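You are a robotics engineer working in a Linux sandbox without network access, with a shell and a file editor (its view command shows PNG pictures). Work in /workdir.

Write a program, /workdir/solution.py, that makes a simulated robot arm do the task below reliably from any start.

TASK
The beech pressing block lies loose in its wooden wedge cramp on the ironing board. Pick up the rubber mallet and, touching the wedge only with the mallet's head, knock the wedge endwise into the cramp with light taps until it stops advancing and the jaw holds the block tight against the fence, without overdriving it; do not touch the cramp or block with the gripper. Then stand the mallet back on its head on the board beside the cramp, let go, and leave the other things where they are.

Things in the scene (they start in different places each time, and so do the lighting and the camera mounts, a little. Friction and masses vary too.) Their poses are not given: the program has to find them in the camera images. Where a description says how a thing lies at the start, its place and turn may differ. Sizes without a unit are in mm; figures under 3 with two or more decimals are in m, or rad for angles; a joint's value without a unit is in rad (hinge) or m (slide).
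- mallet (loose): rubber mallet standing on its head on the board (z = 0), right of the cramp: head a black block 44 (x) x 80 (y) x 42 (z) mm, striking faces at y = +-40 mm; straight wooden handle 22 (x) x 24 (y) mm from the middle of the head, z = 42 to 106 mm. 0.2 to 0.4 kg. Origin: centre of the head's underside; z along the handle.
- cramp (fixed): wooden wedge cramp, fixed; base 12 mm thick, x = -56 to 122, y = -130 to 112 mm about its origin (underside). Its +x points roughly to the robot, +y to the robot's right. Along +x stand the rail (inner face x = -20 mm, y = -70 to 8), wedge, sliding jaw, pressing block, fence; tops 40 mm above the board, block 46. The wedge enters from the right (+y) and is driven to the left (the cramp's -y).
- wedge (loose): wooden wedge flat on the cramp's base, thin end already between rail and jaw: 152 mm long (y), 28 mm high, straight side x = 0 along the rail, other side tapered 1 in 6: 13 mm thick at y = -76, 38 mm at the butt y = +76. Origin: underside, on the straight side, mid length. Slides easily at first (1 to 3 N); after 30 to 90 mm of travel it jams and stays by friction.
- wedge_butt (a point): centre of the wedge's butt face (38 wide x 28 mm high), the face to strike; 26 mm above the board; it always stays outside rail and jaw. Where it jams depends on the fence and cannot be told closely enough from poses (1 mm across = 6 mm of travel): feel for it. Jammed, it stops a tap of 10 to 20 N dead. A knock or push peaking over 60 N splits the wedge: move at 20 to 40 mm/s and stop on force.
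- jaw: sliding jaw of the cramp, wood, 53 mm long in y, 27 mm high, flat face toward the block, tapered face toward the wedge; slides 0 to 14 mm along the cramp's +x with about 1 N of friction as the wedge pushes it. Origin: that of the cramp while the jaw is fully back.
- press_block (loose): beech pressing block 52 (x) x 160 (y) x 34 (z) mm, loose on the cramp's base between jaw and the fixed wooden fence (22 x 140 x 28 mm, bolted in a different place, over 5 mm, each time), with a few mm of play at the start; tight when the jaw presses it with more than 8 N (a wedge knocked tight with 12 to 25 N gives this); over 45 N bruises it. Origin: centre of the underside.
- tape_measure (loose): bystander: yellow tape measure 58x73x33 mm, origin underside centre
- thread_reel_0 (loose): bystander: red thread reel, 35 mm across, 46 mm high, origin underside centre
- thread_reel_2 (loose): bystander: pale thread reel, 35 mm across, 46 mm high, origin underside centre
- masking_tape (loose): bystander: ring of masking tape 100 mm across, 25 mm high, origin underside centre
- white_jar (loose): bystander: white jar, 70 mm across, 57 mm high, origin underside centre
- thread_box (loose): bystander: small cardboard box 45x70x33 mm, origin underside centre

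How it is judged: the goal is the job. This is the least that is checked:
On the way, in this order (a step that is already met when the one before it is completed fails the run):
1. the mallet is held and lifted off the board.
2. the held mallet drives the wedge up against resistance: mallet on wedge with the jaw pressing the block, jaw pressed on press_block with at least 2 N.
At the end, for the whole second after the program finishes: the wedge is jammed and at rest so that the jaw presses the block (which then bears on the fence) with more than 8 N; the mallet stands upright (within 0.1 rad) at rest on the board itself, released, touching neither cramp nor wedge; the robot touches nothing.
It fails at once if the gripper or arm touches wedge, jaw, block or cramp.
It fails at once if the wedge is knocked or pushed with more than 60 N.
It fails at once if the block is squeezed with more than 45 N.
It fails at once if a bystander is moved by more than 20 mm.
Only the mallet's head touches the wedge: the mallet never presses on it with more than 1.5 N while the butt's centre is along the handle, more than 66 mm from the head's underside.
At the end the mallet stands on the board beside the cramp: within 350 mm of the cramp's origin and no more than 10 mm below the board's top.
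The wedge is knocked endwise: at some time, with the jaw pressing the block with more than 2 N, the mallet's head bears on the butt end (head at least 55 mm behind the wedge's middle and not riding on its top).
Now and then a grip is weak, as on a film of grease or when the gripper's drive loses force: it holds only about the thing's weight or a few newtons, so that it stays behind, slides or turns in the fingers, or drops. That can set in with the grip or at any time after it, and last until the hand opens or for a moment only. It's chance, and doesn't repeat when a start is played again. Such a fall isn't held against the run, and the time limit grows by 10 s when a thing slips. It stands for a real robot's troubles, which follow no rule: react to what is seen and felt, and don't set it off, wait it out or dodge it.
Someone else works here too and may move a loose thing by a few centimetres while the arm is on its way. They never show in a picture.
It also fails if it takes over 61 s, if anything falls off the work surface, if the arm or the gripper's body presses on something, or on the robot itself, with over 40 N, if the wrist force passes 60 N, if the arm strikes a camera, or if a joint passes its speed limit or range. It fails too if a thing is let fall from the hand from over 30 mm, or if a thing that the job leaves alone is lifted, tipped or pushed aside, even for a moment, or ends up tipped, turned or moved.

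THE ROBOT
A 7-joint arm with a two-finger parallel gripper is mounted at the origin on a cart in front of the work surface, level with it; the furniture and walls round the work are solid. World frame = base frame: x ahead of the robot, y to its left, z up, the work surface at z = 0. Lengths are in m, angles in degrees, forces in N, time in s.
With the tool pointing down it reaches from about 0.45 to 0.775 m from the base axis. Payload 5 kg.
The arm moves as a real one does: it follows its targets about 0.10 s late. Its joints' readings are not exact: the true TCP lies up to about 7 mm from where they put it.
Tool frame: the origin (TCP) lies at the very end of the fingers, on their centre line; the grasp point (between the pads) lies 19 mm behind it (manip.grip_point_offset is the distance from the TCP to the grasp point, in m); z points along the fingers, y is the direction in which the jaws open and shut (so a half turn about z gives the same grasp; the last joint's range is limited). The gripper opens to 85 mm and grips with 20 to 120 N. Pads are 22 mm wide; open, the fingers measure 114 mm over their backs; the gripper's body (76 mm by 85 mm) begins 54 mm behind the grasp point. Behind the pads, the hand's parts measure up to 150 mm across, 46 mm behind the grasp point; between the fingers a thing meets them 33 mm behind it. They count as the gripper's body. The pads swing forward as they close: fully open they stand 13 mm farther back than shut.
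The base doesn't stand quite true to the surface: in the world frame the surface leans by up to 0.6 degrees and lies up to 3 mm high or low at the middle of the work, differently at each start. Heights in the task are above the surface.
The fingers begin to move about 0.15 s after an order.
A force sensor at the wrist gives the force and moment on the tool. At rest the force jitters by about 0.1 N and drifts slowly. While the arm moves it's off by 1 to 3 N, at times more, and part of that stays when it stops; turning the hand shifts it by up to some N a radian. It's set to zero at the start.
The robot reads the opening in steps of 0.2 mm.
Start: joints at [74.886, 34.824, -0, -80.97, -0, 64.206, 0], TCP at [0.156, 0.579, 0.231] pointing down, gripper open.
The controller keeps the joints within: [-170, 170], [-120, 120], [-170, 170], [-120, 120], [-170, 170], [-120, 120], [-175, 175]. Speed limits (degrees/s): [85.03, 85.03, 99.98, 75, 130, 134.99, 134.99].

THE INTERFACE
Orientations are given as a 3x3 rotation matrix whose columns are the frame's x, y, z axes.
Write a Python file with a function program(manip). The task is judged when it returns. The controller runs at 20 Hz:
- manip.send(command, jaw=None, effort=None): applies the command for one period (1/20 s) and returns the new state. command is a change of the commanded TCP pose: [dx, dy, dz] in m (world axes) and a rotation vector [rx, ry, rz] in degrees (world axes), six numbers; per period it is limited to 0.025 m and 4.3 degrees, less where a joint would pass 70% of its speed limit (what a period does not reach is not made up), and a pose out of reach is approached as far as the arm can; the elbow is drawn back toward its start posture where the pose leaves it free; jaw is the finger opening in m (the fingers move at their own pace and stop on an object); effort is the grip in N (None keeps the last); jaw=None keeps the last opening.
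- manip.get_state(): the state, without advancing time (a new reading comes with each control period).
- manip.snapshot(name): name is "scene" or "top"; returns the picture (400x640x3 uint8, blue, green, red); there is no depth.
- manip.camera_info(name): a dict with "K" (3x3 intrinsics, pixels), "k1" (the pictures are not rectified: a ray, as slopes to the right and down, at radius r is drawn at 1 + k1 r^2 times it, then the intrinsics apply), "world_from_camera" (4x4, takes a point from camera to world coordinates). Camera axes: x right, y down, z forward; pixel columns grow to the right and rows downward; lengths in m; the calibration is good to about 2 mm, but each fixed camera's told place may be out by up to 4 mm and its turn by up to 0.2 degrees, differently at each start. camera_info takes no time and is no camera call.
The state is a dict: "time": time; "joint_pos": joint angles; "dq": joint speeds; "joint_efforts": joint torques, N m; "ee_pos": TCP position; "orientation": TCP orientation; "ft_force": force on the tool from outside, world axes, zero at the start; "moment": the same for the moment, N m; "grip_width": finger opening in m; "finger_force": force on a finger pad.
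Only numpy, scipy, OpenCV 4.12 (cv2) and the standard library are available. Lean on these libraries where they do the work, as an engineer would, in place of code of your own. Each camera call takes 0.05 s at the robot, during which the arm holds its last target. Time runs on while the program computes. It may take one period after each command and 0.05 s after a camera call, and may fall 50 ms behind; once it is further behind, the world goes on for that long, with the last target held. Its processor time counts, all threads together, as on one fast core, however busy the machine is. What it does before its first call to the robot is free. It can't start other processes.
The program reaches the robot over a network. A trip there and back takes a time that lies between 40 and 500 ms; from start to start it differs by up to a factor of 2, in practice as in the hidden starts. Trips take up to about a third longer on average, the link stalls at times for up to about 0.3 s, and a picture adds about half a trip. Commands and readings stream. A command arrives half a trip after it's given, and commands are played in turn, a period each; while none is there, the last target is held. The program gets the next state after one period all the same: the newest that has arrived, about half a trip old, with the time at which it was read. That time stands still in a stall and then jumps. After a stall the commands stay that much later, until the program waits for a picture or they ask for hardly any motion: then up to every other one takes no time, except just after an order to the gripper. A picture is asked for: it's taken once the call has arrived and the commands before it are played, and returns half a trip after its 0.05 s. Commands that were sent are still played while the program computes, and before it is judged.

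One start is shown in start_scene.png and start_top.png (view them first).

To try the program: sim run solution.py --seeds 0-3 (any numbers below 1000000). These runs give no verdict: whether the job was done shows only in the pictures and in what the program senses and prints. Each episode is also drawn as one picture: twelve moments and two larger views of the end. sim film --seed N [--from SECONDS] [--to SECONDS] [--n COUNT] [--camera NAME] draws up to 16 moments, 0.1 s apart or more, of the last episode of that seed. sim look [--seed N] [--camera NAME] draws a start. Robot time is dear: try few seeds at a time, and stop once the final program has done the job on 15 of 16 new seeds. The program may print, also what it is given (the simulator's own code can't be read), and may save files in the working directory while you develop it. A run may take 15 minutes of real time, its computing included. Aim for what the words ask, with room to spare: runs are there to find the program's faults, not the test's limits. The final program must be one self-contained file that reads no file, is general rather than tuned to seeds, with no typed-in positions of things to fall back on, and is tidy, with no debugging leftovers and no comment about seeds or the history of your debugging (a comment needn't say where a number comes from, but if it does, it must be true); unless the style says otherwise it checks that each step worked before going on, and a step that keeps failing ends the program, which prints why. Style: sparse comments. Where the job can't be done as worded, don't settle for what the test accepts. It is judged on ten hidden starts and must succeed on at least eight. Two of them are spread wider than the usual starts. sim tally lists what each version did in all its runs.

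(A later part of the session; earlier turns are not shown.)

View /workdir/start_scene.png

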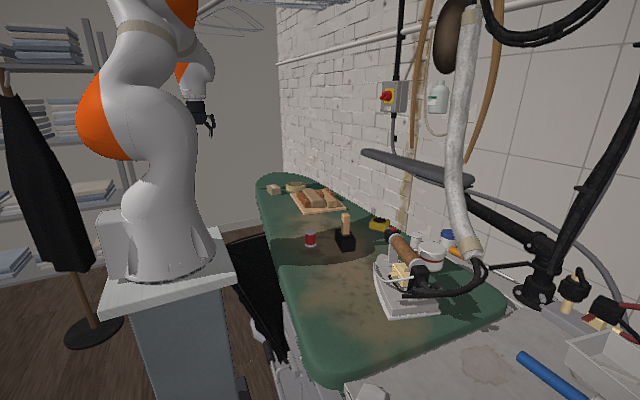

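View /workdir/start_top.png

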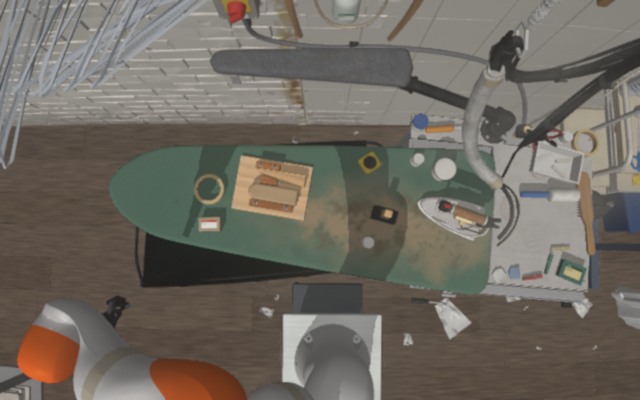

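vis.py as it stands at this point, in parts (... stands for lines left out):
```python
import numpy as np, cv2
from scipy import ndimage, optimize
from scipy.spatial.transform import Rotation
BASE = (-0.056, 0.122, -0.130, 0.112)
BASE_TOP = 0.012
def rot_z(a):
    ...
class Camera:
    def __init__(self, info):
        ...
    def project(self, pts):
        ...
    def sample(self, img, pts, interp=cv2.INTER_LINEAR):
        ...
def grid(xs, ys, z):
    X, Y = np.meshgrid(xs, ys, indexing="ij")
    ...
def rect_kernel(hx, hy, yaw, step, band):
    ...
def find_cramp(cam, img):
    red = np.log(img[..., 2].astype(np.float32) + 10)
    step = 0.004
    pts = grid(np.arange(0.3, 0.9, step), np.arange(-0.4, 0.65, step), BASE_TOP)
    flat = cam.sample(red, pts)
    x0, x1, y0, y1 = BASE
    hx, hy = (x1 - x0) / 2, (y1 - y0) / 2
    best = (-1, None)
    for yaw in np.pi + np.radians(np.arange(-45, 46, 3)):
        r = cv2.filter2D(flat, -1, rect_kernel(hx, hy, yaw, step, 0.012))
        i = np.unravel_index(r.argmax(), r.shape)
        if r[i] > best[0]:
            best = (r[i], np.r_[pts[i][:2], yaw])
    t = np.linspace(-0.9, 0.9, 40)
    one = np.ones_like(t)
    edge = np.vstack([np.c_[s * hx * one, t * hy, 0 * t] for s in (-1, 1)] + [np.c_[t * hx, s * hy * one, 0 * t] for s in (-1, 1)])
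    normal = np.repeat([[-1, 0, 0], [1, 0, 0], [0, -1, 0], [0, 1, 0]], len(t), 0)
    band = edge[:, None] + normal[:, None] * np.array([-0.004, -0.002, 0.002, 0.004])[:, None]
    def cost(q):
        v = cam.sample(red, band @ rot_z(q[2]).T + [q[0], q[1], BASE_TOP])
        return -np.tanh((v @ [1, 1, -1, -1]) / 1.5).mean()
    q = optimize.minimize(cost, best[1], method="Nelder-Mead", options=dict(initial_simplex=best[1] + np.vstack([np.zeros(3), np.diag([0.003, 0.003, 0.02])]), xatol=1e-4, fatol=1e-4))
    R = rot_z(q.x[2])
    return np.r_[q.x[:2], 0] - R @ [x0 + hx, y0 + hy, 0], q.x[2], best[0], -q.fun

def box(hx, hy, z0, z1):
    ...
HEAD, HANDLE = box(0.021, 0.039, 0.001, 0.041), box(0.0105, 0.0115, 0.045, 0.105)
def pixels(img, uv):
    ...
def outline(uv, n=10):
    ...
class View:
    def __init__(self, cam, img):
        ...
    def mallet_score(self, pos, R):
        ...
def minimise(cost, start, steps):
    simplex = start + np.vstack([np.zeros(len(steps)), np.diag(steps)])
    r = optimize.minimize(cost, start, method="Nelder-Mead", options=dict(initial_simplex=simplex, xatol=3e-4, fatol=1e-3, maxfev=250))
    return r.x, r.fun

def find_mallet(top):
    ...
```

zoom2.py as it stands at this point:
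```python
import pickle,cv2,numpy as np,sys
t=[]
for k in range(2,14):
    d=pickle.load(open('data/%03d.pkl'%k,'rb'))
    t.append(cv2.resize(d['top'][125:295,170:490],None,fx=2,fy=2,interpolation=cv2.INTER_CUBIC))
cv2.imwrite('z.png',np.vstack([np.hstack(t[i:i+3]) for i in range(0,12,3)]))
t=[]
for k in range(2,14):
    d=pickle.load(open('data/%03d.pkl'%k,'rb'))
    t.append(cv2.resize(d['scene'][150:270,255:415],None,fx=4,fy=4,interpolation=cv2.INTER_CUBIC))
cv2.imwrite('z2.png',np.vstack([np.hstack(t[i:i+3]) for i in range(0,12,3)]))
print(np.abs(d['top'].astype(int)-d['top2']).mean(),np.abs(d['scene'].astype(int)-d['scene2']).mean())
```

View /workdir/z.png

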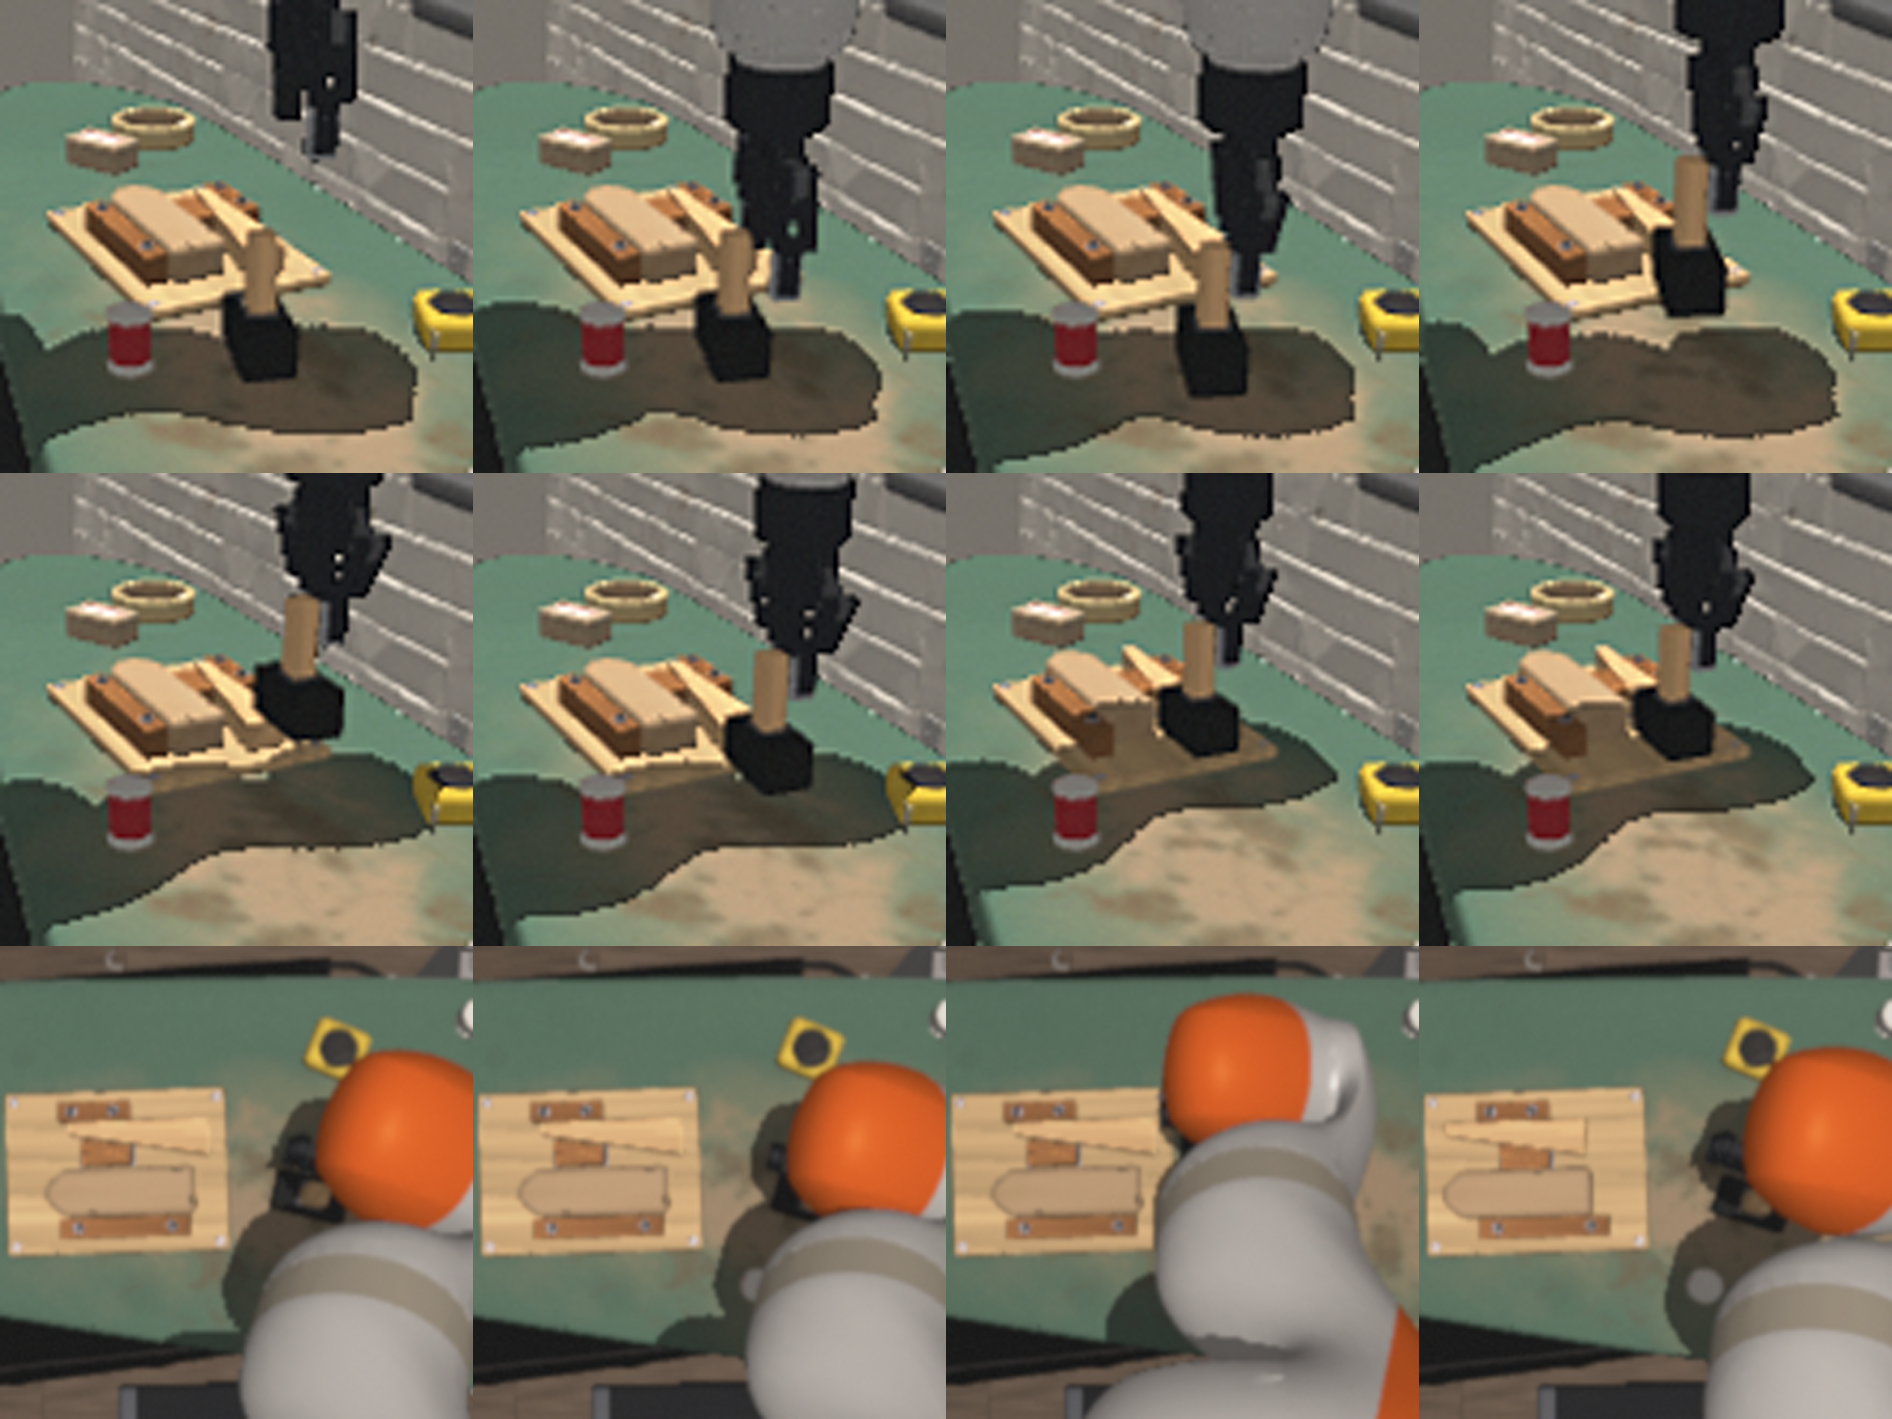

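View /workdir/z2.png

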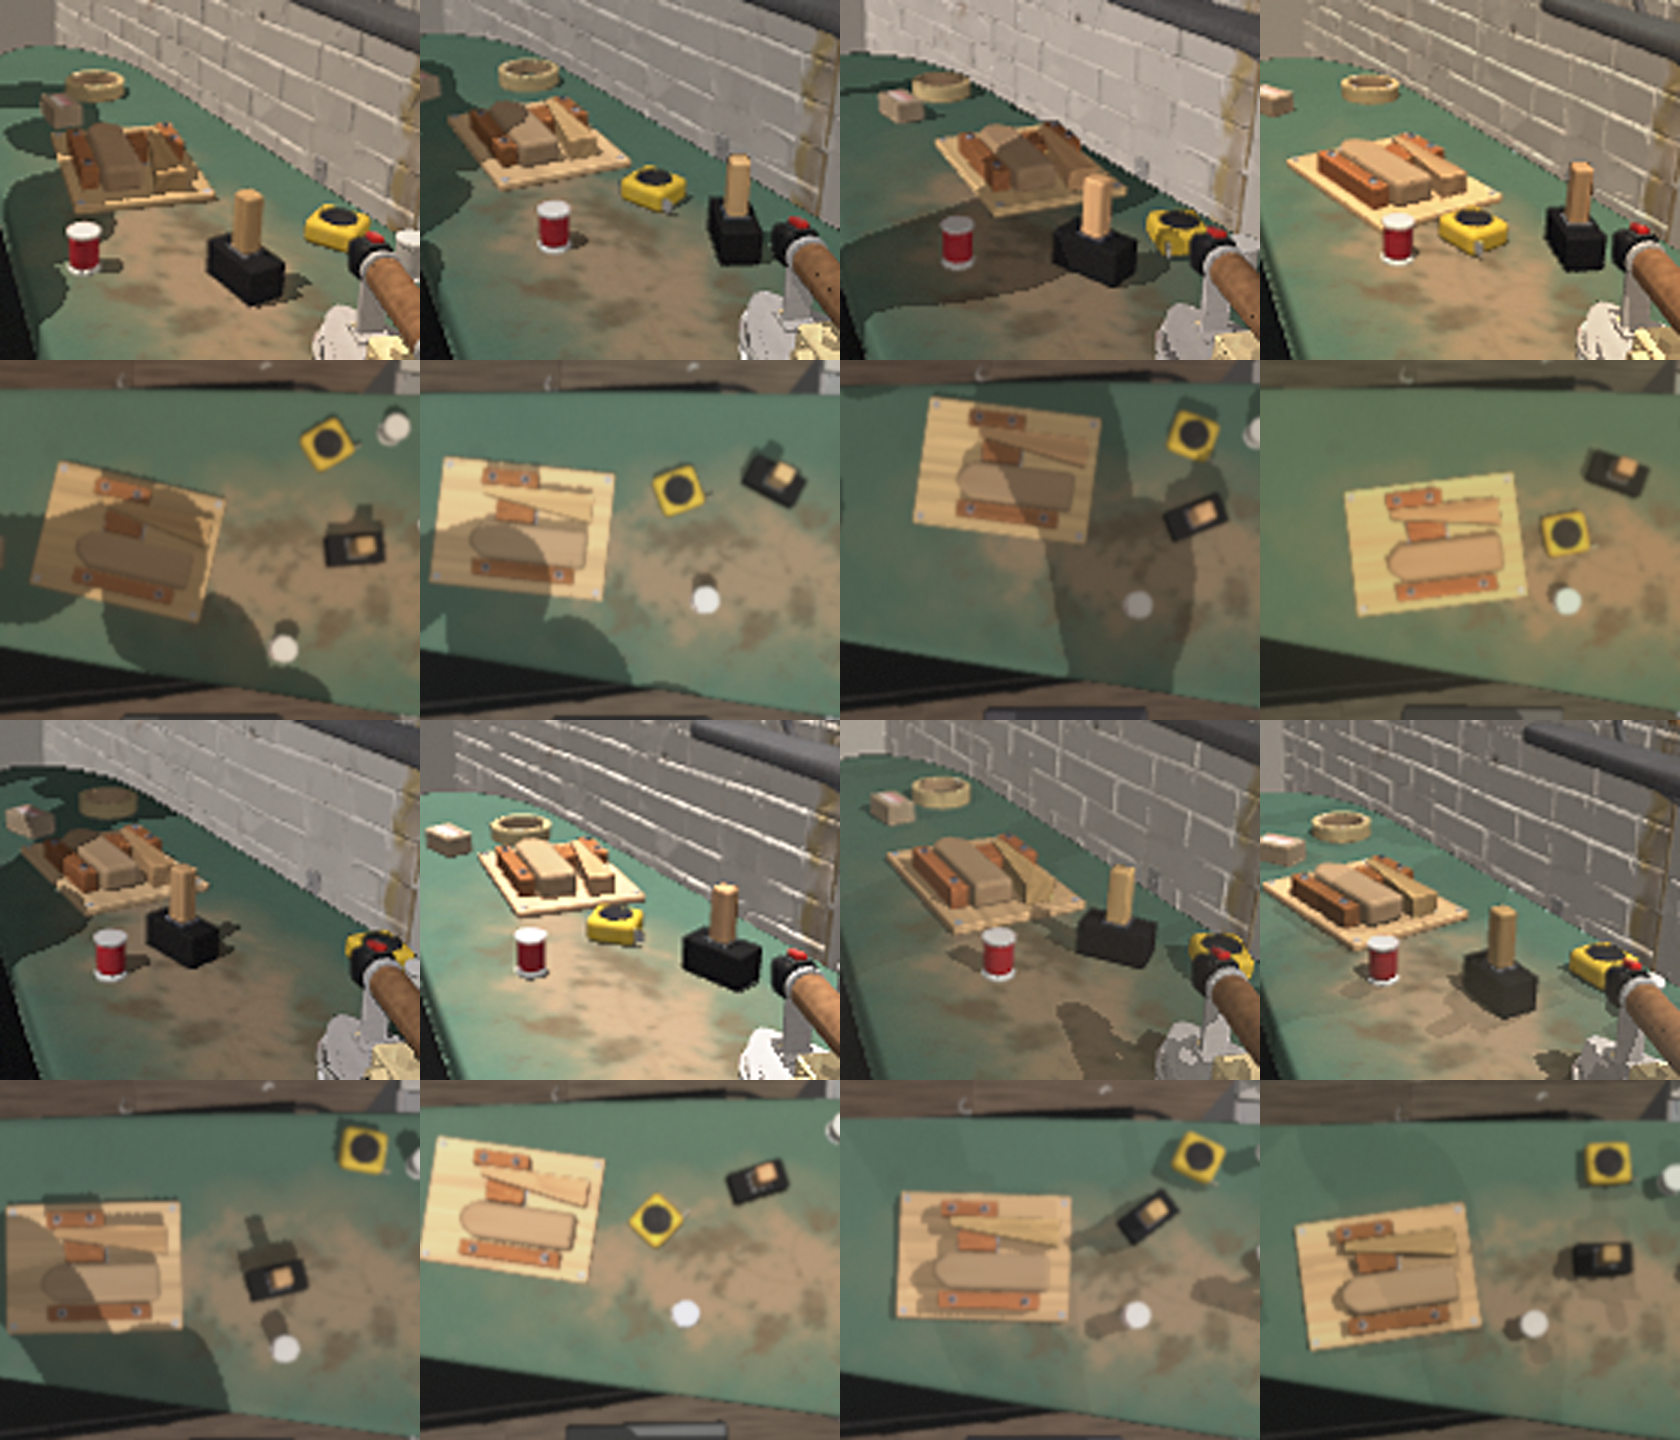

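```bash
cd /workdir; cat > solution.py <<'E'
"""Tap the wedge of a wedge cramp tight with a rubber mallet, then stand the mallet back.

Lengths are in m, angles in rad, forces in N. Things are placed where the top camera sees
them; Job.eye_offset leads from the arm's readings to those places.
"""
import cv2
import numpy as np
from scipy import ndimage, optimize
from scipy.spatial.transform import Rotation

PERIOD = 0.05
UP = np.array([0.0, 0.0, 1.0])
TOOL_DOWN = np.diag([1.0, -1.0, -1.0])

BASE_CENTRE = np.array([0.033, -0.009, 0.0])
BASE_HALF = np.array([0.089, 0.121])
BASE_TOP = 0.012
BASE_END = 0.112
RAIL_END = 0.008
WEDGE_TOP = 0.040
HEAD_HALF = np.array([0.022, 0.040])

GRIP_HEIGHT = 0.066         # TCP above the head's underside
GRIP_FIRM, GRIP_LIGHT = 100.0, 20.0
JAW_OPEN = 0.085
HOVER_HEIGHT = 0.150
CARRY_HEIGHT = 0.070
STRIKE_HEIGHT = 0.022
LANE_X = -0.007             # the head runs a little to the rail's side, clear of the block
LANE_START = BASE_END + 0.006

TAP_SPEED = 0.030
TAP_BACK = 0.004
ARM_STIFFNESS = 13000.0     # N/m along the lane, between commanded and measured TCP
TAP_STIFFNESS = 8000.0      # N/m along the lane, between commanded TCP and a jammed wedge
FORCE_TIGHT, FORCE_AIM, FORCE_MOST = 17.0, 20.0, 26.0

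SEEN = 0.45                 # least score of an outline that is the mallet
ATTEMPTS = 5


class Retry(Exception):
    """The mallet is not where it should be: let go of it, look again and start over."""


class Failure(Exception):
    """The job cannot go on."""


def rot_z(angle):
    c, s = np.cos(angle), np.sin(angle)
    return np.array([[c, -s, 0], [s, c, 0], [0, 0, 1]])


def turn(rotvec):
    return Rotation.from_rotvec(rotvec).as_matrix()


def grid(xs, ys, z=0.0):
    x, y = np.meshgrid(xs, ys, indexing="ij")
    return np.dstack([x, y, np.full_like(x, z)])


def box(hx, hy, z0, z1):
    return np.array([[x, y, z] for x in (-hx, hx) for y in (-hy, hy) for z in (z0, z1)])


HEAD = box(0.021, 0.039, 0.001, 0.041)
HANDLE = box(0.0105, 0.0115, 0.045, 0.105)
FOOTPRINT = grid(np.linspace(-1, 1, 5) * HEAD_HALF[0], np.linspace(-1, 1, 9) * HEAD_HALF[1]).reshape(-1, 3)
CELL = 0.004
MAP = grid(np.arange(0.30, 0.86, CELL), np.arange(-0.45, 0.60, CELL))


def minimise(cost, start, steps):
    """Nelder-Mead search with first steps of the given sizes; returns the place and its cost."""
    start, steps = np.asarray(start, float), np.asarray(steps, float)
    n = len(steps)
    found = optimize.minimize(
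        lambda u: cost(start + u * steps), np.zeros(n), method="Nelder-Mead",
        options=dict(initial_simplex=np.eye(n + 1, n, -1), xatol=0.05, fatol=1e-3, maxfev=80 * n))
    return start + found.x * steps, found.fun


def rectangle_distance(points, half):
    return (np.abs(points[..., :2]) - half).max(-1)


def rectangle_response(layer, half, yaw, band=0.013):
    """Contrast of a map layer between just inside and just outside a rectangle, at every cell."""
    n = int((np.hypot(*half) + band) / CELL) + 1
    span = np.arange(-n, n + 1) * CELL
    d = rectangle_distance(grid(span, span) @ rot_z(yaw), half)
    inner, outer = (d < 0) & (d > -band), (d > 0) & (d < band)
    return cv2.filter2D(layer, -1, (inner / inner.sum() - outer / outer.sum()).astype(np.float32))


def outline(uv, per_side):
    """Points along the convex outline of uv, their outward normals and their shares of its length."""
    corners = cv2.convexHull(uv.astype(np.float32))[:, 0].astype(float)
    sides = np.roll(corners, -1, 0) - corners
    lengths = np.linalg.norm(sides, axis=1)
    points = corners[:, None] + sides[:, None] * ((np.arange(per_side) + 0.5) / per_side)[:, None]
    normals = sides[:, ::-1] * [1, -1] / lengths[:, None]
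    shares = lengths / lengths.sum() / per_side
    return points.reshape(-1, 2), np.repeat(normals, per_side, 0), np.repeat(shares, per_side)


def pixels(layer, uv):
    flat = uv.reshape(len(uv), -1, 2).astype(np.float32)
    values = cv2.remap(layer, flat, None, cv2.INTER_LINEAR, borderMode=cv2.BORDER_REPLICATE)
    return values.reshape(uv.shape[:-1] + layer.shape[2:])


class Camera:
    def __init__(self, manip, name):
        self.manip, self.name = manip, name
        info = manip.camera_info(name)
        self.K, self.k1 = np.array(info["K"]), info["k1"]
        self.pose = np.array(info["world_from_camera"])
        self.shift = np.zeros(2)

    def look(self):
        self.image = self.manip.snapshot(self.name).astype(np.float32)
        self.value = np.maximum(self.image[..., 1], self.image[..., 2])
        self.warmth = self.image[..., 2] - self.image[..., 0]

    def project(self, points):
        ray = (points - self.pose[:3, 3]) @ self.pose[:3, :3]
        slope = ray[..., :2] / ray[..., 2:]
        slope = slope * (1 + self.k1 * (slope ** 2).sum(-1, keepdims=True))
        return slope * np.diag(self.K)[:2] + self.K[:2, 2] + self.shift

    def sample(self, layer, points):
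        return pixels(layer, self.project(points))

    def across(self, layer, corners, shifts, per_side):
        """Mean of a layer just inside and just outside a box's outline, for each pixel shift."""
        points, normals, shares = outline(self.project(corners), per_side)
        uv = points[:, None] + normals[:, None] * np.array([-1.5, -0.6, 0.6, 1.5])[:, None]
        v = pixels(layer, uv + np.reshape(shifts, (-1, 1, 1, 2)))
        return (v[..., 0] + v[..., 1]) / 2, (v[..., 2] + v[..., 3]) / 2, shares

    def scores(self, pos, rot, shifts):
        inside, outside, shares = self.across(self.value, HEAD @ rot.T + pos, shifts, 10)
        contrast = np.tanh(3.5 * (outside - inside) / (outside + inside + 20))
        head = (contrast * np.clip((125 - inside) / 50, 0, 1)) @ shares
        inside, outside, shares = self.across(self.warmth, HANDLE @ rot.T + pos, shifts, 6)
        return head + 0.4 * np.tanh((inside - outside) / 60) @ shares

    def score(self, pos, rot):
        """How well the picture shows the mallet in this pose: about 1 at best, 0 if not at all."""
        return self.scores(pos, rot, (0, 0))[0]

    def offset(self, pos, rot, reach=14.0):
        """Pixel shift from this pose's outline to the mallet in the picture, and the score there."""
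        span = np.arange(-reach, reach + 0.1, 1.0)
        shifts = grid(span, span)[..., :2].reshape(-1, 2)
        start = shifts[np.argmax(self.scores(pos, rot, shifts) - 0.004 * np.linalg.norm(shifts, axis=1))]
        shift, cost = minimise(lambda s: -self.scores(pos, rot, s)[0], start, [0.5, 0.5])
        return shift, -cost


def find_cramp(top):
    """Origin and orientation of the cramp, from the outline of its base."""
    red = np.log(top.image[..., 2] + 10)
    layer = top.sample(red, MAP + BASE_TOP * UP)
    yaws = np.pi + np.radians(np.arange(-45, 46, 3))
    response = np.array([rectangle_response(layer, BASE_HALF, yaw) for yaw in yaws])
    k, i, j = np.unravel_index(response.argmax(), response.shape)

    normals = np.repeat([[-1, 0], [1, 0], [0, -1], [0, 1]], 40, 0)
    edge = (normals + normals[:, ::-1] * np.tile(np.linspace(-0.9, 0.9, 40), 4)[:, None]) * BASE_HALF
    band = edge[:, None] + normals[:, None] * np.array([-0.004, -0.002, 0.002, 0.004])[:, None]

    def cost(q):
        v = top.sample(red, band @ rot_z(q[2]).T[:2] + [q[0], q[1], BASE_TOP])
        return -np.tanh(v @ [1, 1, -1, -1] / 1.5).mean()

    (x, y, yaw), least = minimise(cost, [*MAP[i, j, :2], yaws[k]], [0.003, 0.003, 0.02])
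    if -least < 0.25:
        raise Failure("the cramp is not to be seen")
    return np.array([x, y, 0]) - rot_z(yaw) @ BASE_CENTRE, rot_z(yaw)


def find_board(top):
    """Map of the board: the convex hull of its green cover."""
    blue, green, red = top.sample(top.image, MAP).transpose(2, 0, 1)
    labels, _ = ndimage.label(ndimage.binary_opening((green > 1.08 * red) & (green > blue) & (green > 35)))
    sizes = np.bincount(labels.ravel())
    cover = (sizes[labels] > 400) & (labels > 0)
    if not cover.any():
        raise Failure("the board is not to be seen")
    hull = cv2.convexHull(cv2.findNonZero(cover.astype(np.uint8)))
    return cv2.fillConvexPoly(np.zeros(cover.shape, np.uint8), hull, 1) > 0


def find_bystanders(top):
    """Map of the white, yellow and red things."""
    colour = top.sample(top.image, MAP + 0.035 * UP)
    blue, green, red = colour.transpose(2, 0, 1)
    around = cv2.medianBlur(blue.astype(np.uint8), 41)
    white = (blue > 1.35 * around) & (colour.min(2) > 0.78 * colour.max(2))
    vivid = (blue < 0.5 * red) & (red > 50)
    return ndimage.binary_fill_holes(ndimage.binary_opening(white | vivid, np.ones((2, 2))))


def find_mallet(top, board):
    """Position and yaw of the mallet, taken to stand on the board."""
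    layer = -top.sample(np.log(top.value + 10), MAP + 0.03 * UP)
    yaws = np.radians(np.arange(-90, 90, 10))
    response = np.array([rectangle_response(layer, HEAD_HALF, yaw) for yaw in yaws])
    peak = response.max(0) * ndimage.binary_erosion(board, iterations=3)
    cells = np.argwhere((peak == ndimage.maximum_filter(peak, 9)) & (peak > 0))
    fits = [minimise(lambda q: -top.score([q[0], q[1], 0], rot_z(q[2])),
                     [*MAP[i, j, :2], yaws[response[:, i, j].argmax()]], [0.003, 0.003, 0.08])
            for i, j in sorted(cells, key=lambda c: -peak[tuple(c)])[:5]]
    (x, y, yaw), least = min(fits, key=lambda fit: fit[1])
    if -least < SEEN:
        raise Failure("the mallet is not to be seen")
    return np.array([x, y, 0]), yaw


def map_values(layer, points):
    cells = (points[..., :2] - MAP[0, 0, :2]) / CELL
    return ndimage.map_coordinates(layer, np.moveaxis(cells, -1, 0), order=1)


class Arm:
    def __init__(self, manip):
        self.manip = manip
        self.state = manip.get_state()
        self.pos = np.array(self.state["ee_pos"])
        self.rot = np.array(self.state["orientation"])

    @property
    def force(self):
        return np.array(self.state["ft_force"])

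    def step(self, pos, rot, jaw=None, effort=None):
        rotvec = Rotation.from_matrix(rot @ self.rot.T).as_rotvec(degrees=True)
        self.state = self.manip.send(np.r_[pos - self.pos, rotvec], jaw=jaw, effort=effort)
        self.pos, self.rot = pos, rot

    def hold(self, periods=1, jaw=None, effort=None):
        for _ in range(periods):
            self.step(self.pos, self.rot, jaw, effort)

    def wait_for(self, condition, seconds):
        for _ in range(int(seconds / PERIOD)):
            if condition():
                return True
            self.hold()
        return False

    def move(self, pos, rot=None, speed=0.2, arc=False):
        """Smooth move, straight or round the base; backs off if it runs into something."""
        start, start_rot, force = self.pos, self.rot, self.force
        rotvec = Rotation.from_matrix((self.rot if rot is None else rot) @ start_rot.T).as_rotvec()
        swing = np.arctan2(pos[1], pos[0]) - np.arctan2(start[1], start[0]) if arc else 0.0
        shift = rot_z(-swing) @ pos - start
        length = np.hypot(np.linalg.norm(shift), swing * max(np.hypot(*start[:2]), np.hypot(*pos[:2])))
        periods = int(max(length / speed, np.linalg.norm(rotvec) / 0.9, abs(swing) / 0.85) / PERIOD) + 1
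        pace = np.convolve(np.ones(periods), np.hanning(10)[1:-1])
        for u in np.cumsum(pace) / pace.sum():
            self.step(rot_z(u * swing) @ (start + u * shift), turn(u * rotvec) @ start_rot)
            if np.linalg.norm(self.force - force) > 25:
                self.back_off(start)
                raise Retry("the hand ran into something")

    def back_off(self, towards):
        way = towards - self.state["ee_pos"]
        target = self.state["ee_pos"] + way * min(1, 0.01 / max(np.linalg.norm(way), 1e-6))
        for pos in np.linspace(self.pos, target, int(np.linalg.norm(target - self.pos) / 0.015) + 2)[1:]:
            self.step(pos, self.rot)
        self.hold(12)

    def settle(self):
        if not self.wait_for(lambda: np.linalg.norm(self.state["ee_pos"] - self.pos) < 0.0008, 1.5):
            # The controller has cut the move short: carry on from where the arm is.
            pos, rot = self.pos, self.rot
            self.pos, self.rot = np.array(self.state["ee_pos"]), np.array(self.state["orientation"])
            if np.linalg.norm(pos - self.pos) > 0.003:
                self.move(pos, rot, 0.1)
                if not self.wait_for(lambda: np.linalg.norm(self.state["ee_pos"] - pos) < 0.003, 1.5):
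                    raise Failure("the arm does not reach its target")

    def open(self):
        self.hold(jaw=JAW_OPEN)
        if not self.wait_for(lambda: self.state["grip_width"] > 0.07, 3.0):
            raise Failure("the gripper does not open")


class Job:
    def __init__(self, manip):
        self.arm = Arm(manip)
        self.top, self.scene = Camera(manip, "top"), Camera(manip, "scene")
        self.holding = False
        self.tight = False
        self.reached = LANE_START    # least y that the striking face has reached, in the cramp's frame

    def run(self):
        self.first_survey()
        for _ in range(ATTEMPTS):
            try:
                self.pick_up()
                if not self.tight:
                    self.drive_wedge()
                self.put_back()
                return
            except Retry as why:
                print(f"{self.arm.state['time']:.1f} s: {why}")
                self.recover()
                if self.tight and self.stands_beside_cramp():
                    return
        raise Failure(f"no success in {ATTEMPTS} attempts")

    # Looking

    def first_survey(self):
        top, scene = self.top, self.scene
        top.look()
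        scene.look()
        self.origin, self.axes = find_cramp(top)
        self.board = find_board(top)
        pos, yaw = find_mallet(top, self.board)
        rot = rot_z(yaw)
        shift, score = scene.offset(pos, rot, 5.0)
        if score < SEEN:
            raise Failure("the scene camera does not show the mallet")
        # The hand aims midway between the places that the two cameras give.
        moved = scene.project(pos + 0.02 * UP + 0.001 * np.eye(3)[:2]) - scene.project(pos + 0.02 * UP)
        apart = 0.001 * np.linalg.solve(moved.T, shift)
        self.eye_offset = -0.5 * np.r_[np.clip(apart, -0.008, 0.008), 0]
        scene.shift = shift
        self.note_mallet(pos, rot)

    def survey(self):
        top, scene = self.top, self.scene
        top.look()
        scene.look()
        pos, yaw = find_mallet(top, self.board)
        rot = rot_z(yaw)
        if self.base_distance(pos, rot) < 0.005 or scene.score(pos, rot) < SEEN:
            # It may stand on the cramp's base or lean on its edge.
            def cost(q):
                tilted = turn(q[3:]) @ rot
                return 0.3 * (q[3] ** 2 + q[4] ** 2) - top.score(q[:3], tilted) - scene.score(q[:3], tilted)

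            q, least = min((minimise(cost, [*pos[:2], z, 0, 0, 0], [0.003] * 3 + [0.1] * 3)
                            for z in (0.003, BASE_TOP)), key=lambda fit: fit[1])
            pos, rot = q[:3], turn(q[3:]) @ rot
            if -least < 2.5 * SEEN or rot[2, 2] < np.cos(0.5):
                raise Failure("the mallet no longer stands on its head")
        self.note_mallet(pos, rot)

    def note_mallet(self, pos, rot):
        self.mallet = pos, rot if rot[0, 0] > 0 else rot @ rot_z(np.pi)
        on_mallet = rectangle_distance((MAP - pos) @ rot, HEAD_HALF) < 0.004
        on_cramp = rectangle_distance(self.in_cramp(MAP) - BASE_CENTRE, BASE_HALF) < 0.006
        bystanders = find_bystanders(self.top) & self.board & ~on_mallet & ~on_cramp
        self.to_bystander = CELL * ndimage.distance_transform_edt(~bystanders)
        self.to_anything = CELL * ndimage.distance_transform_edt(self.board & ~bystanders & ~on_cramp)

    def in_cramp(self, points):
        return (points - self.origin) @ self.axes

    def base_distance(self, pos, rot):
        return rectangle_distance(self.in_cramp(FOOTPRINT @ rot.T + pos) - BASE_CENTRE, BASE_HALF).min()

    def stands_beside_cramp(self):
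        pos, rot = self.mallet
        return (rot[2, 2] > np.cos(0.05) and abs(pos[2]) < 0.004 and self.base_distance(pos, rot) > 0.008
                and np.linalg.norm(pos - self.origin) < 0.32)

    def check_standing(self, tolerance, complaint):
        self.arm.hold(3)
        self.scene.look()
        shift, score = self.scene.offset(*self.mallet)
        if score < SEEN or np.linalg.norm(shift) > tolerance:
            raise Retry(complaint)

    def check_fingers(self):
        state = self.arm.state
        if state["grip_width"] < 0.012:
            raise Retry("the mallet has left the hand")
        if abs(state["grip_width"] - self.width) > 0.003:
            raise Retry("the mallet has turned in the fingers")

    def check_grip(self):
        """Compare the mallet in the picture with where the hand should be holding it."""
        self.arm.settle()
        self.scene.look()
        pos, rot = self.held_pose()
        shift, score = self.scene.offset(pos, rot)
        if score < SEEN:
            self.check_fingers()
            raise Retry("the mallet is not to be seen in the hand")
        if np.linalg.norm(shift) > 1.6:
            self.hang += 0.001 * shift[1] / (self.scene.project(pos - 0.001 * UP) - self.scene.project(pos))[1]
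            self.check_fingers()
            raise Retry("the mallet has slid in the fingers")
        self.check_fingers()

    # Handling the mallet

    def held_pose(self):
        rot = self.arm.rot @ TOOL_DOWN
        return self.arm.pos + self.eye_offset - self.hang * rot[:, 2], rot

    def carry(self, pos, rot, speed=0.2):
        self.arm.move(pos - self.eye_offset + self.hang * rot[:, 2], rot @ TOOL_DOWN, speed)

    def pick_up(self):
        arm = self.arm
        pos, rot = self.mallet
        self.hang = GRIP_HEIGHT
        arm.move(pos - self.eye_offset + HOVER_HEIGHT * rot[:, 2], rot @ TOOL_DOWN, 0.42, arc=True)
        self.check_standing(1.3, "the mallet has been moved")
        self.carry(pos, rot, 0.15)
        arm.settle()
        self.check_standing(1.6, "the mallet has been moved")

        # A light grip lets the handle line up between the pads without loading the board.
        arm.hold(jaw=0.0, effort=GRIP_LIGHT)
        self.holding = True
        arm.wait_for(lambda: arm.state["grip_width"] < 0.03, 2.5)
        arm.hold(3)
        arm.hold(5, effort=GRIP_FIRM)
        self.scene.look()
        arm.hold()
        self.width = arm.state["grip_width"]
        if not 0.019 < self.width < 0.028:
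            raise Retry("the handle is not square between the pads")
        slides = np.arange(-0.016, 0.0161, 0.0005)
        slide = max(slides, key=lambda s: self.scene.score(pos + s * rot[:, 1], rot))
        self.eye_offset = self.eye_offset + slide * rot[:, 1] * [1, 1, 0]

        self.lift()
        self.check_grip()

    def lift(self):
        pos, rot = self.held_pose()
        self.carry(np.r_[pos[:2], CARRY_HEIGHT], rot, 0.15)

    def set_down(self, support):
        """Lower the mallet until it bears on what is below, and let go."""
        arm = self.arm
        pos, rot = self.held_pose()
        arm.hold(effort=GRIP_LIGHT)
        if pos[2] > support + 0.006:
            self.carry(np.r_[pos[:2], support + 0.006], rot, 0.08)
        arm.settle()
        unloaded = arm.force[2]
        for _ in range(120):
            if arm.force[2] - unloaded > 2.5 or self.held_pose()[0][2] < support - 0.007:
                break
            # The readings come late and the board is hard: stay within 1 mm of the last one.
            z = min(arm.pos[2], max(arm.pos[2] - 0.0003, arm.state["ee_pos"][2] - 0.001))
            arm.step(np.r_[arm.pos[:2], z], arm.rot)
        arm.step(np.r_[arm.pos[:2], arm.state["ee_pos"][2]], arm.rot)
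        self.let_go()

    def let_go(self):
        self.arm.open()
        self.holding = False

    def rise(self):
        self.arm.move(np.r_[self.arm.pos[:2], max(self.arm.pos[2], HOVER_HEIGHT + 0.015)], speed=0.2)

    def resting_place(self):
        """The nearest roomy place on the board, off the end of the cramp."""
        rot = self.axes @ rot_z(np.pi)
        places = grid(np.arange(-0.04, 0.14, 0.005), np.arange(0.17, 0.30, 0.005)).reshape(-1, 3)
        places = places[np.linalg.norm(places, axis=1) < 0.31] @ self.axes.T + self.origin
        room = map_values(self.to_anything, places[:, None] + FOOTPRINT @ rot.T).min(1)
        room[np.abs(np.linalg.norm(places, axis=1) - 0.61) > 0.13] = 0
        best = np.argmax(np.minimum(room, 0.035) - 0.05 * np.linalg.norm(places - self.origin, axis=1))
        if room[best] < 0.01:
            raise Failure("there is no room for the mallet beside the cramp")
        return places[best], rot

    def put_back(self):
        pos, rot = self.resting_place()
        self.carry(pos + CARRY_HEIGHT * UP, rot)
        self.check_grip()
        self.set_down(0.0)
        self.mallet = pos, rot
        self.rise()
        self.check_standing(2.0, "the mallet does not stand where it was put")

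    def recover(self):
        """Put the mallet down if it is still in the hand, swing the arm out of view and look again."""
        arm = self.arm
        if self.holding and arm.state["grip_width"] > 0.012:
            pos, rot = self.held_pose()
            if rot[2, 2] < np.cos(0.3) or map_values(self.to_bystander, FOOTPRINT @ rot.T + pos).min() < 0.006:
                self.lift()
                pos, rot = self.resting_place()
                self.carry(pos + CARRY_HEIGHT * UP, rot)
            self.set_down(BASE_TOP if self.base_distance(pos, rot) < 0.003 else 0.0)
        self.let_go()
        self.rise()
        azimuth = np.arctan2(arm.pos[1], arm.pos[0])
        aside = rot_z(max(azimuth + 0.55, 0.45))
        arm.move(aside @ [0.58, 0, arm.pos[2]], aside @ TOOL_DOWN, 0.42, arc=True)
        self.survey()

    # Driving the wedge

    def strike_pose(self, face, lean=0.0, above=0.0):
        """Mallet pose with its face at y = face, level with the wedge's top edge, and its tail raised by lean."""
        rot = self.axes @ turn([lean, 0, 0])
        edge = self.origin + self.axes @ [LANE_X, face, WEDGE_TOP + above]
        return edge - rot @ [0, -HEAD_HALF[1], WEDGE_TOP - STRIKE_HEIGHT], rot @ rot_z(np.pi)

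    def lane_is_free(self, face):
        pos, rot = self.strike_pose(face)
        return map_values(self.to_bystander, FOOTPRINT @ rot.T + pos).min() > 0.012

    def tap(self, face, lean):
        """One stroke to y = face and back; returns the least y reached and the force there."""
        arm, along = self.arm, self.axes[:, 1]
        pos, rot = self.strike_pose(face, lean)
        end = pos - self.eye_offset + self.hang * rot[:, 2]
        rest = end + TAP_BACK * along
        stroke = np.linspace(arm.pos, end, int(np.ceil(np.linalg.norm(end - arm.pos) / (TAP_SPEED * PERIOD))) + 1)
        path = [*stroke[1:], end, end, (end + rest) / 2, rest]
        samples, advancing = [], False
        for k in range(len(path) + 30):
            arm.step(path[min(k, len(path) - 1)], arm.rot)
            y = face + (arm.state["ee_pos"] - end) @ along
            advancing = advancing or bool(samples) and y < samples[-1][0] - 0.0002
            if not advancing:
                samples.clear()
            samples.append((y, (arm.force - self.unloaded) @ along))
            if k >= len(path) - 1 and advancing and y > min(samples)[0] + 0.0003:
                break
        return min(samples)[0], max(force for _, force in samples)

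    def drive_wedge(self):
        arm = self.arm
        face = min(LANE_START, self.reached + 0.012)
        # With something standing close behind the wedge, the head's tail is held up over it at first.
        lean = 0.0 if self.lane_is_free(face) else np.radians(32)
        self.carry(*self.strike_pose(face, lean, CARRY_HEIGHT - STRIKE_HEIGHT))
        self.check_grip()
        self.carry(*self.strike_pose(face, lean), 0.1)
        self.check_grip()
        self.unloaded = arm.force

        force, firm_at = 0.0, None
        for taps in range(1, 70):
            # The jam comes abruptly and the readings late, so each stroke is cut to a length
            # that stays light even if the wedge stops dead.
            aim = FORCE_MOST if force < 7 else FORCE_AIM
            y, force = self.tap(face - force / ARM_STIFFNESS - (aim - force) / TAP_STIFFNESS, lean)
            face = y
            self.reached = min(self.reached, y)
            self.check_fingers()
            if y < RAIL_END - 0.005:
                raise Failure("the wedge has gone in all the way without jamming")
            if force > FORCE_TIGHT:
                if firm_at is not None and firm_at - y < 0.0005:
                    break
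                firm_at = y
            if lean and self.lane_is_free(y + 0.008):
                lean = 0.0
                self.carry(*self.strike_pose(y + 0.008), 0.1)
                self.check_grip()
                self.unloaded, face, force, firm_at = arm.force, y + 0.004, 0.0, None
        else:
            raise Failure("the wedge does not come tight")

        self.check_grip()
        if y > BASE_END - 0.02:
            raise Retry("the mallet is stopped short of where the wedge can jam")
        self.tight = True
        print(f"{arm.state['time']:.1f} s: the wedge stops taps of {force:.0f} N after {taps} taps, "
              f"its butt at y = {1000 * y:.0f} mm")
        self.carry(*self.strike_pose(y + 0.012, lean), 0.1)
        self.lift()


def program(manip):
    job = Job(manip)
    try:
        job.run()
        print(f"{job.arm.state['time']:.1f} s: the wedge is tight and the mallet stands beside the cramp")
    except (Failure, Retry) as why:
        print(f"gave up: {why}")
E
cat > t4.py <<'E'
import pickle,time,glob,sys
from solution import *
import solution
D=[pickle.load(open('data/%03d.pkl'%k,'rb')) for k in range(14)]
nom=dict(D[0]['top_info']); T=np.mean([d['top_info']['world_from_camera'] for d in D],0); u,_,v=np.linalg.svd(T[:3,:3]); T[:3,:3]=u@v; nom['world_from_camera']=T
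items=[(str(k),d['top'],d['top_info']) for k,d in enumerate(D)]+[(f[6:9],cv2.imread(f),nom) for f in sorted(glob.glob('looks/*.png'))]
class M:
    def __init__(s,i,c): s.i,s.c=i,c
    def camera_info(s,n): return s.c
    def snapshot(s,n): return s.i
    def get_state(s): return D[0]['state']
t=[]
for name,img,info in items:
    j=Job(M(img,info)); top=j.top; t0=time.time(); top.look()
    j.origin,j.axes=find_cramp(top); j.board=find_board(top); pos,yaw=find_mallet(top,j.board); j.note_mallet(pos,rot_z(yaw)); rp=j.resting_place()
    free=[y for y in np.arange(.118,0,-.002) if j.lane_is_free(y)][0]
    print(name,j.origin.round(3),round(np.degrees(np.arctan2(-j.axes[1,0],-j.axes[0,0]))),pos.round(3),round(np.degrees(yaw)),round(top.score(pos,rot_z(yaw)),2),'free',round(free,3),round(time.time()-t0,2))
    im=top.sample(top.image,MAP+.02*UP).astype(np.uint8); im[j.to_bystander==0]=(255,0,255); im[~j.board]//=3
    im=cv2.resize(im,None,fx=2,fy=2)
    def poly(P,c): cv2.polylines(im,[cv2.convexHull((((P[:,:2]-MAP[0,0,:2])/CELL)[:,::-1]*2+1).astype(np.int32))],True,c,1)
    poly(FOOTPRINT@rot_z(yaw).T+pos,(0,0,255)); poly(FOOTPRINT@rp[1].T+rp[0],(255,255,0)); p,r=j.strike_pose(.118); poly(FOOTPRINT@r.T+p,(0,255,255))
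    poly((box(*BASE_HALF,0,0)+BASE_CENTRE)@j.axes.T+j.origin,(255,0,0))
    im=np.ascontiguousarray(im[20:220,50:400][::-1,::-1]); cv2.putText(im,name,(2,12),0,.45,(255,255,255)); t.append(im)
while len(t)%6: t.append(t[0]*0)
cv2.imwrite('z.png',np.vstack([np.hstack(t[i:i+6]) for i in range(0,len(t),6)]))
E
python3 t4.py
```

View /workdir/z.png

```text
0 [0.517 0.111 0.   ] 14 [ 0.533 -0.164  0.   ] -8 0.92 free 0.118 0.22
1 [0.524 0.113 0.   ] -12 [ 0.607 -0.179  0.   ] -12 0.91 free 0.118 0.2
2 [0.522 0.124 0.   ] 1 [ 0.471 -0.099  0.   ] -15 0.99 free 0.118 0.21
3 [0.559 0.205 0.   ] -1 [ 0.561 -0.143  0.   ] -15 0.91 free 0.118 0.21
4 [0.557 0.191 0.   ] -9 [ 0.509 -0.054  0.   ] 11 1.03 free 0.118 0.21
5 [0.605 0.132 0.   ] -10 [ 0.619 -0.077  0.   ] -16 0.95 free 0.118 0.2
6 [0.517 0.091 0.   ] -2 [ 0.519 -0.109  0.   ] 12 0.79 free 0.118 0.2
Traceback (most recent call last):
  File "/workdir/t4.py", line 15, in <module>
    j.origin,j.axes=find_cramp(top); j.board=find_board(top); pos,yaw=find_mallet(top,j.board); j.note_mallet(pos,rot_z(yaw)); rp=j.resting_place()
                                                                                                                                  ~~~~~~~~~~~~~~~^^
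  File "/workdir/solution.py", line 480, in resting_place
    raise Failure("there is no room for the mallet beside the cramp")
solution.Failure: there is no room for the mallet beside the cramp
```

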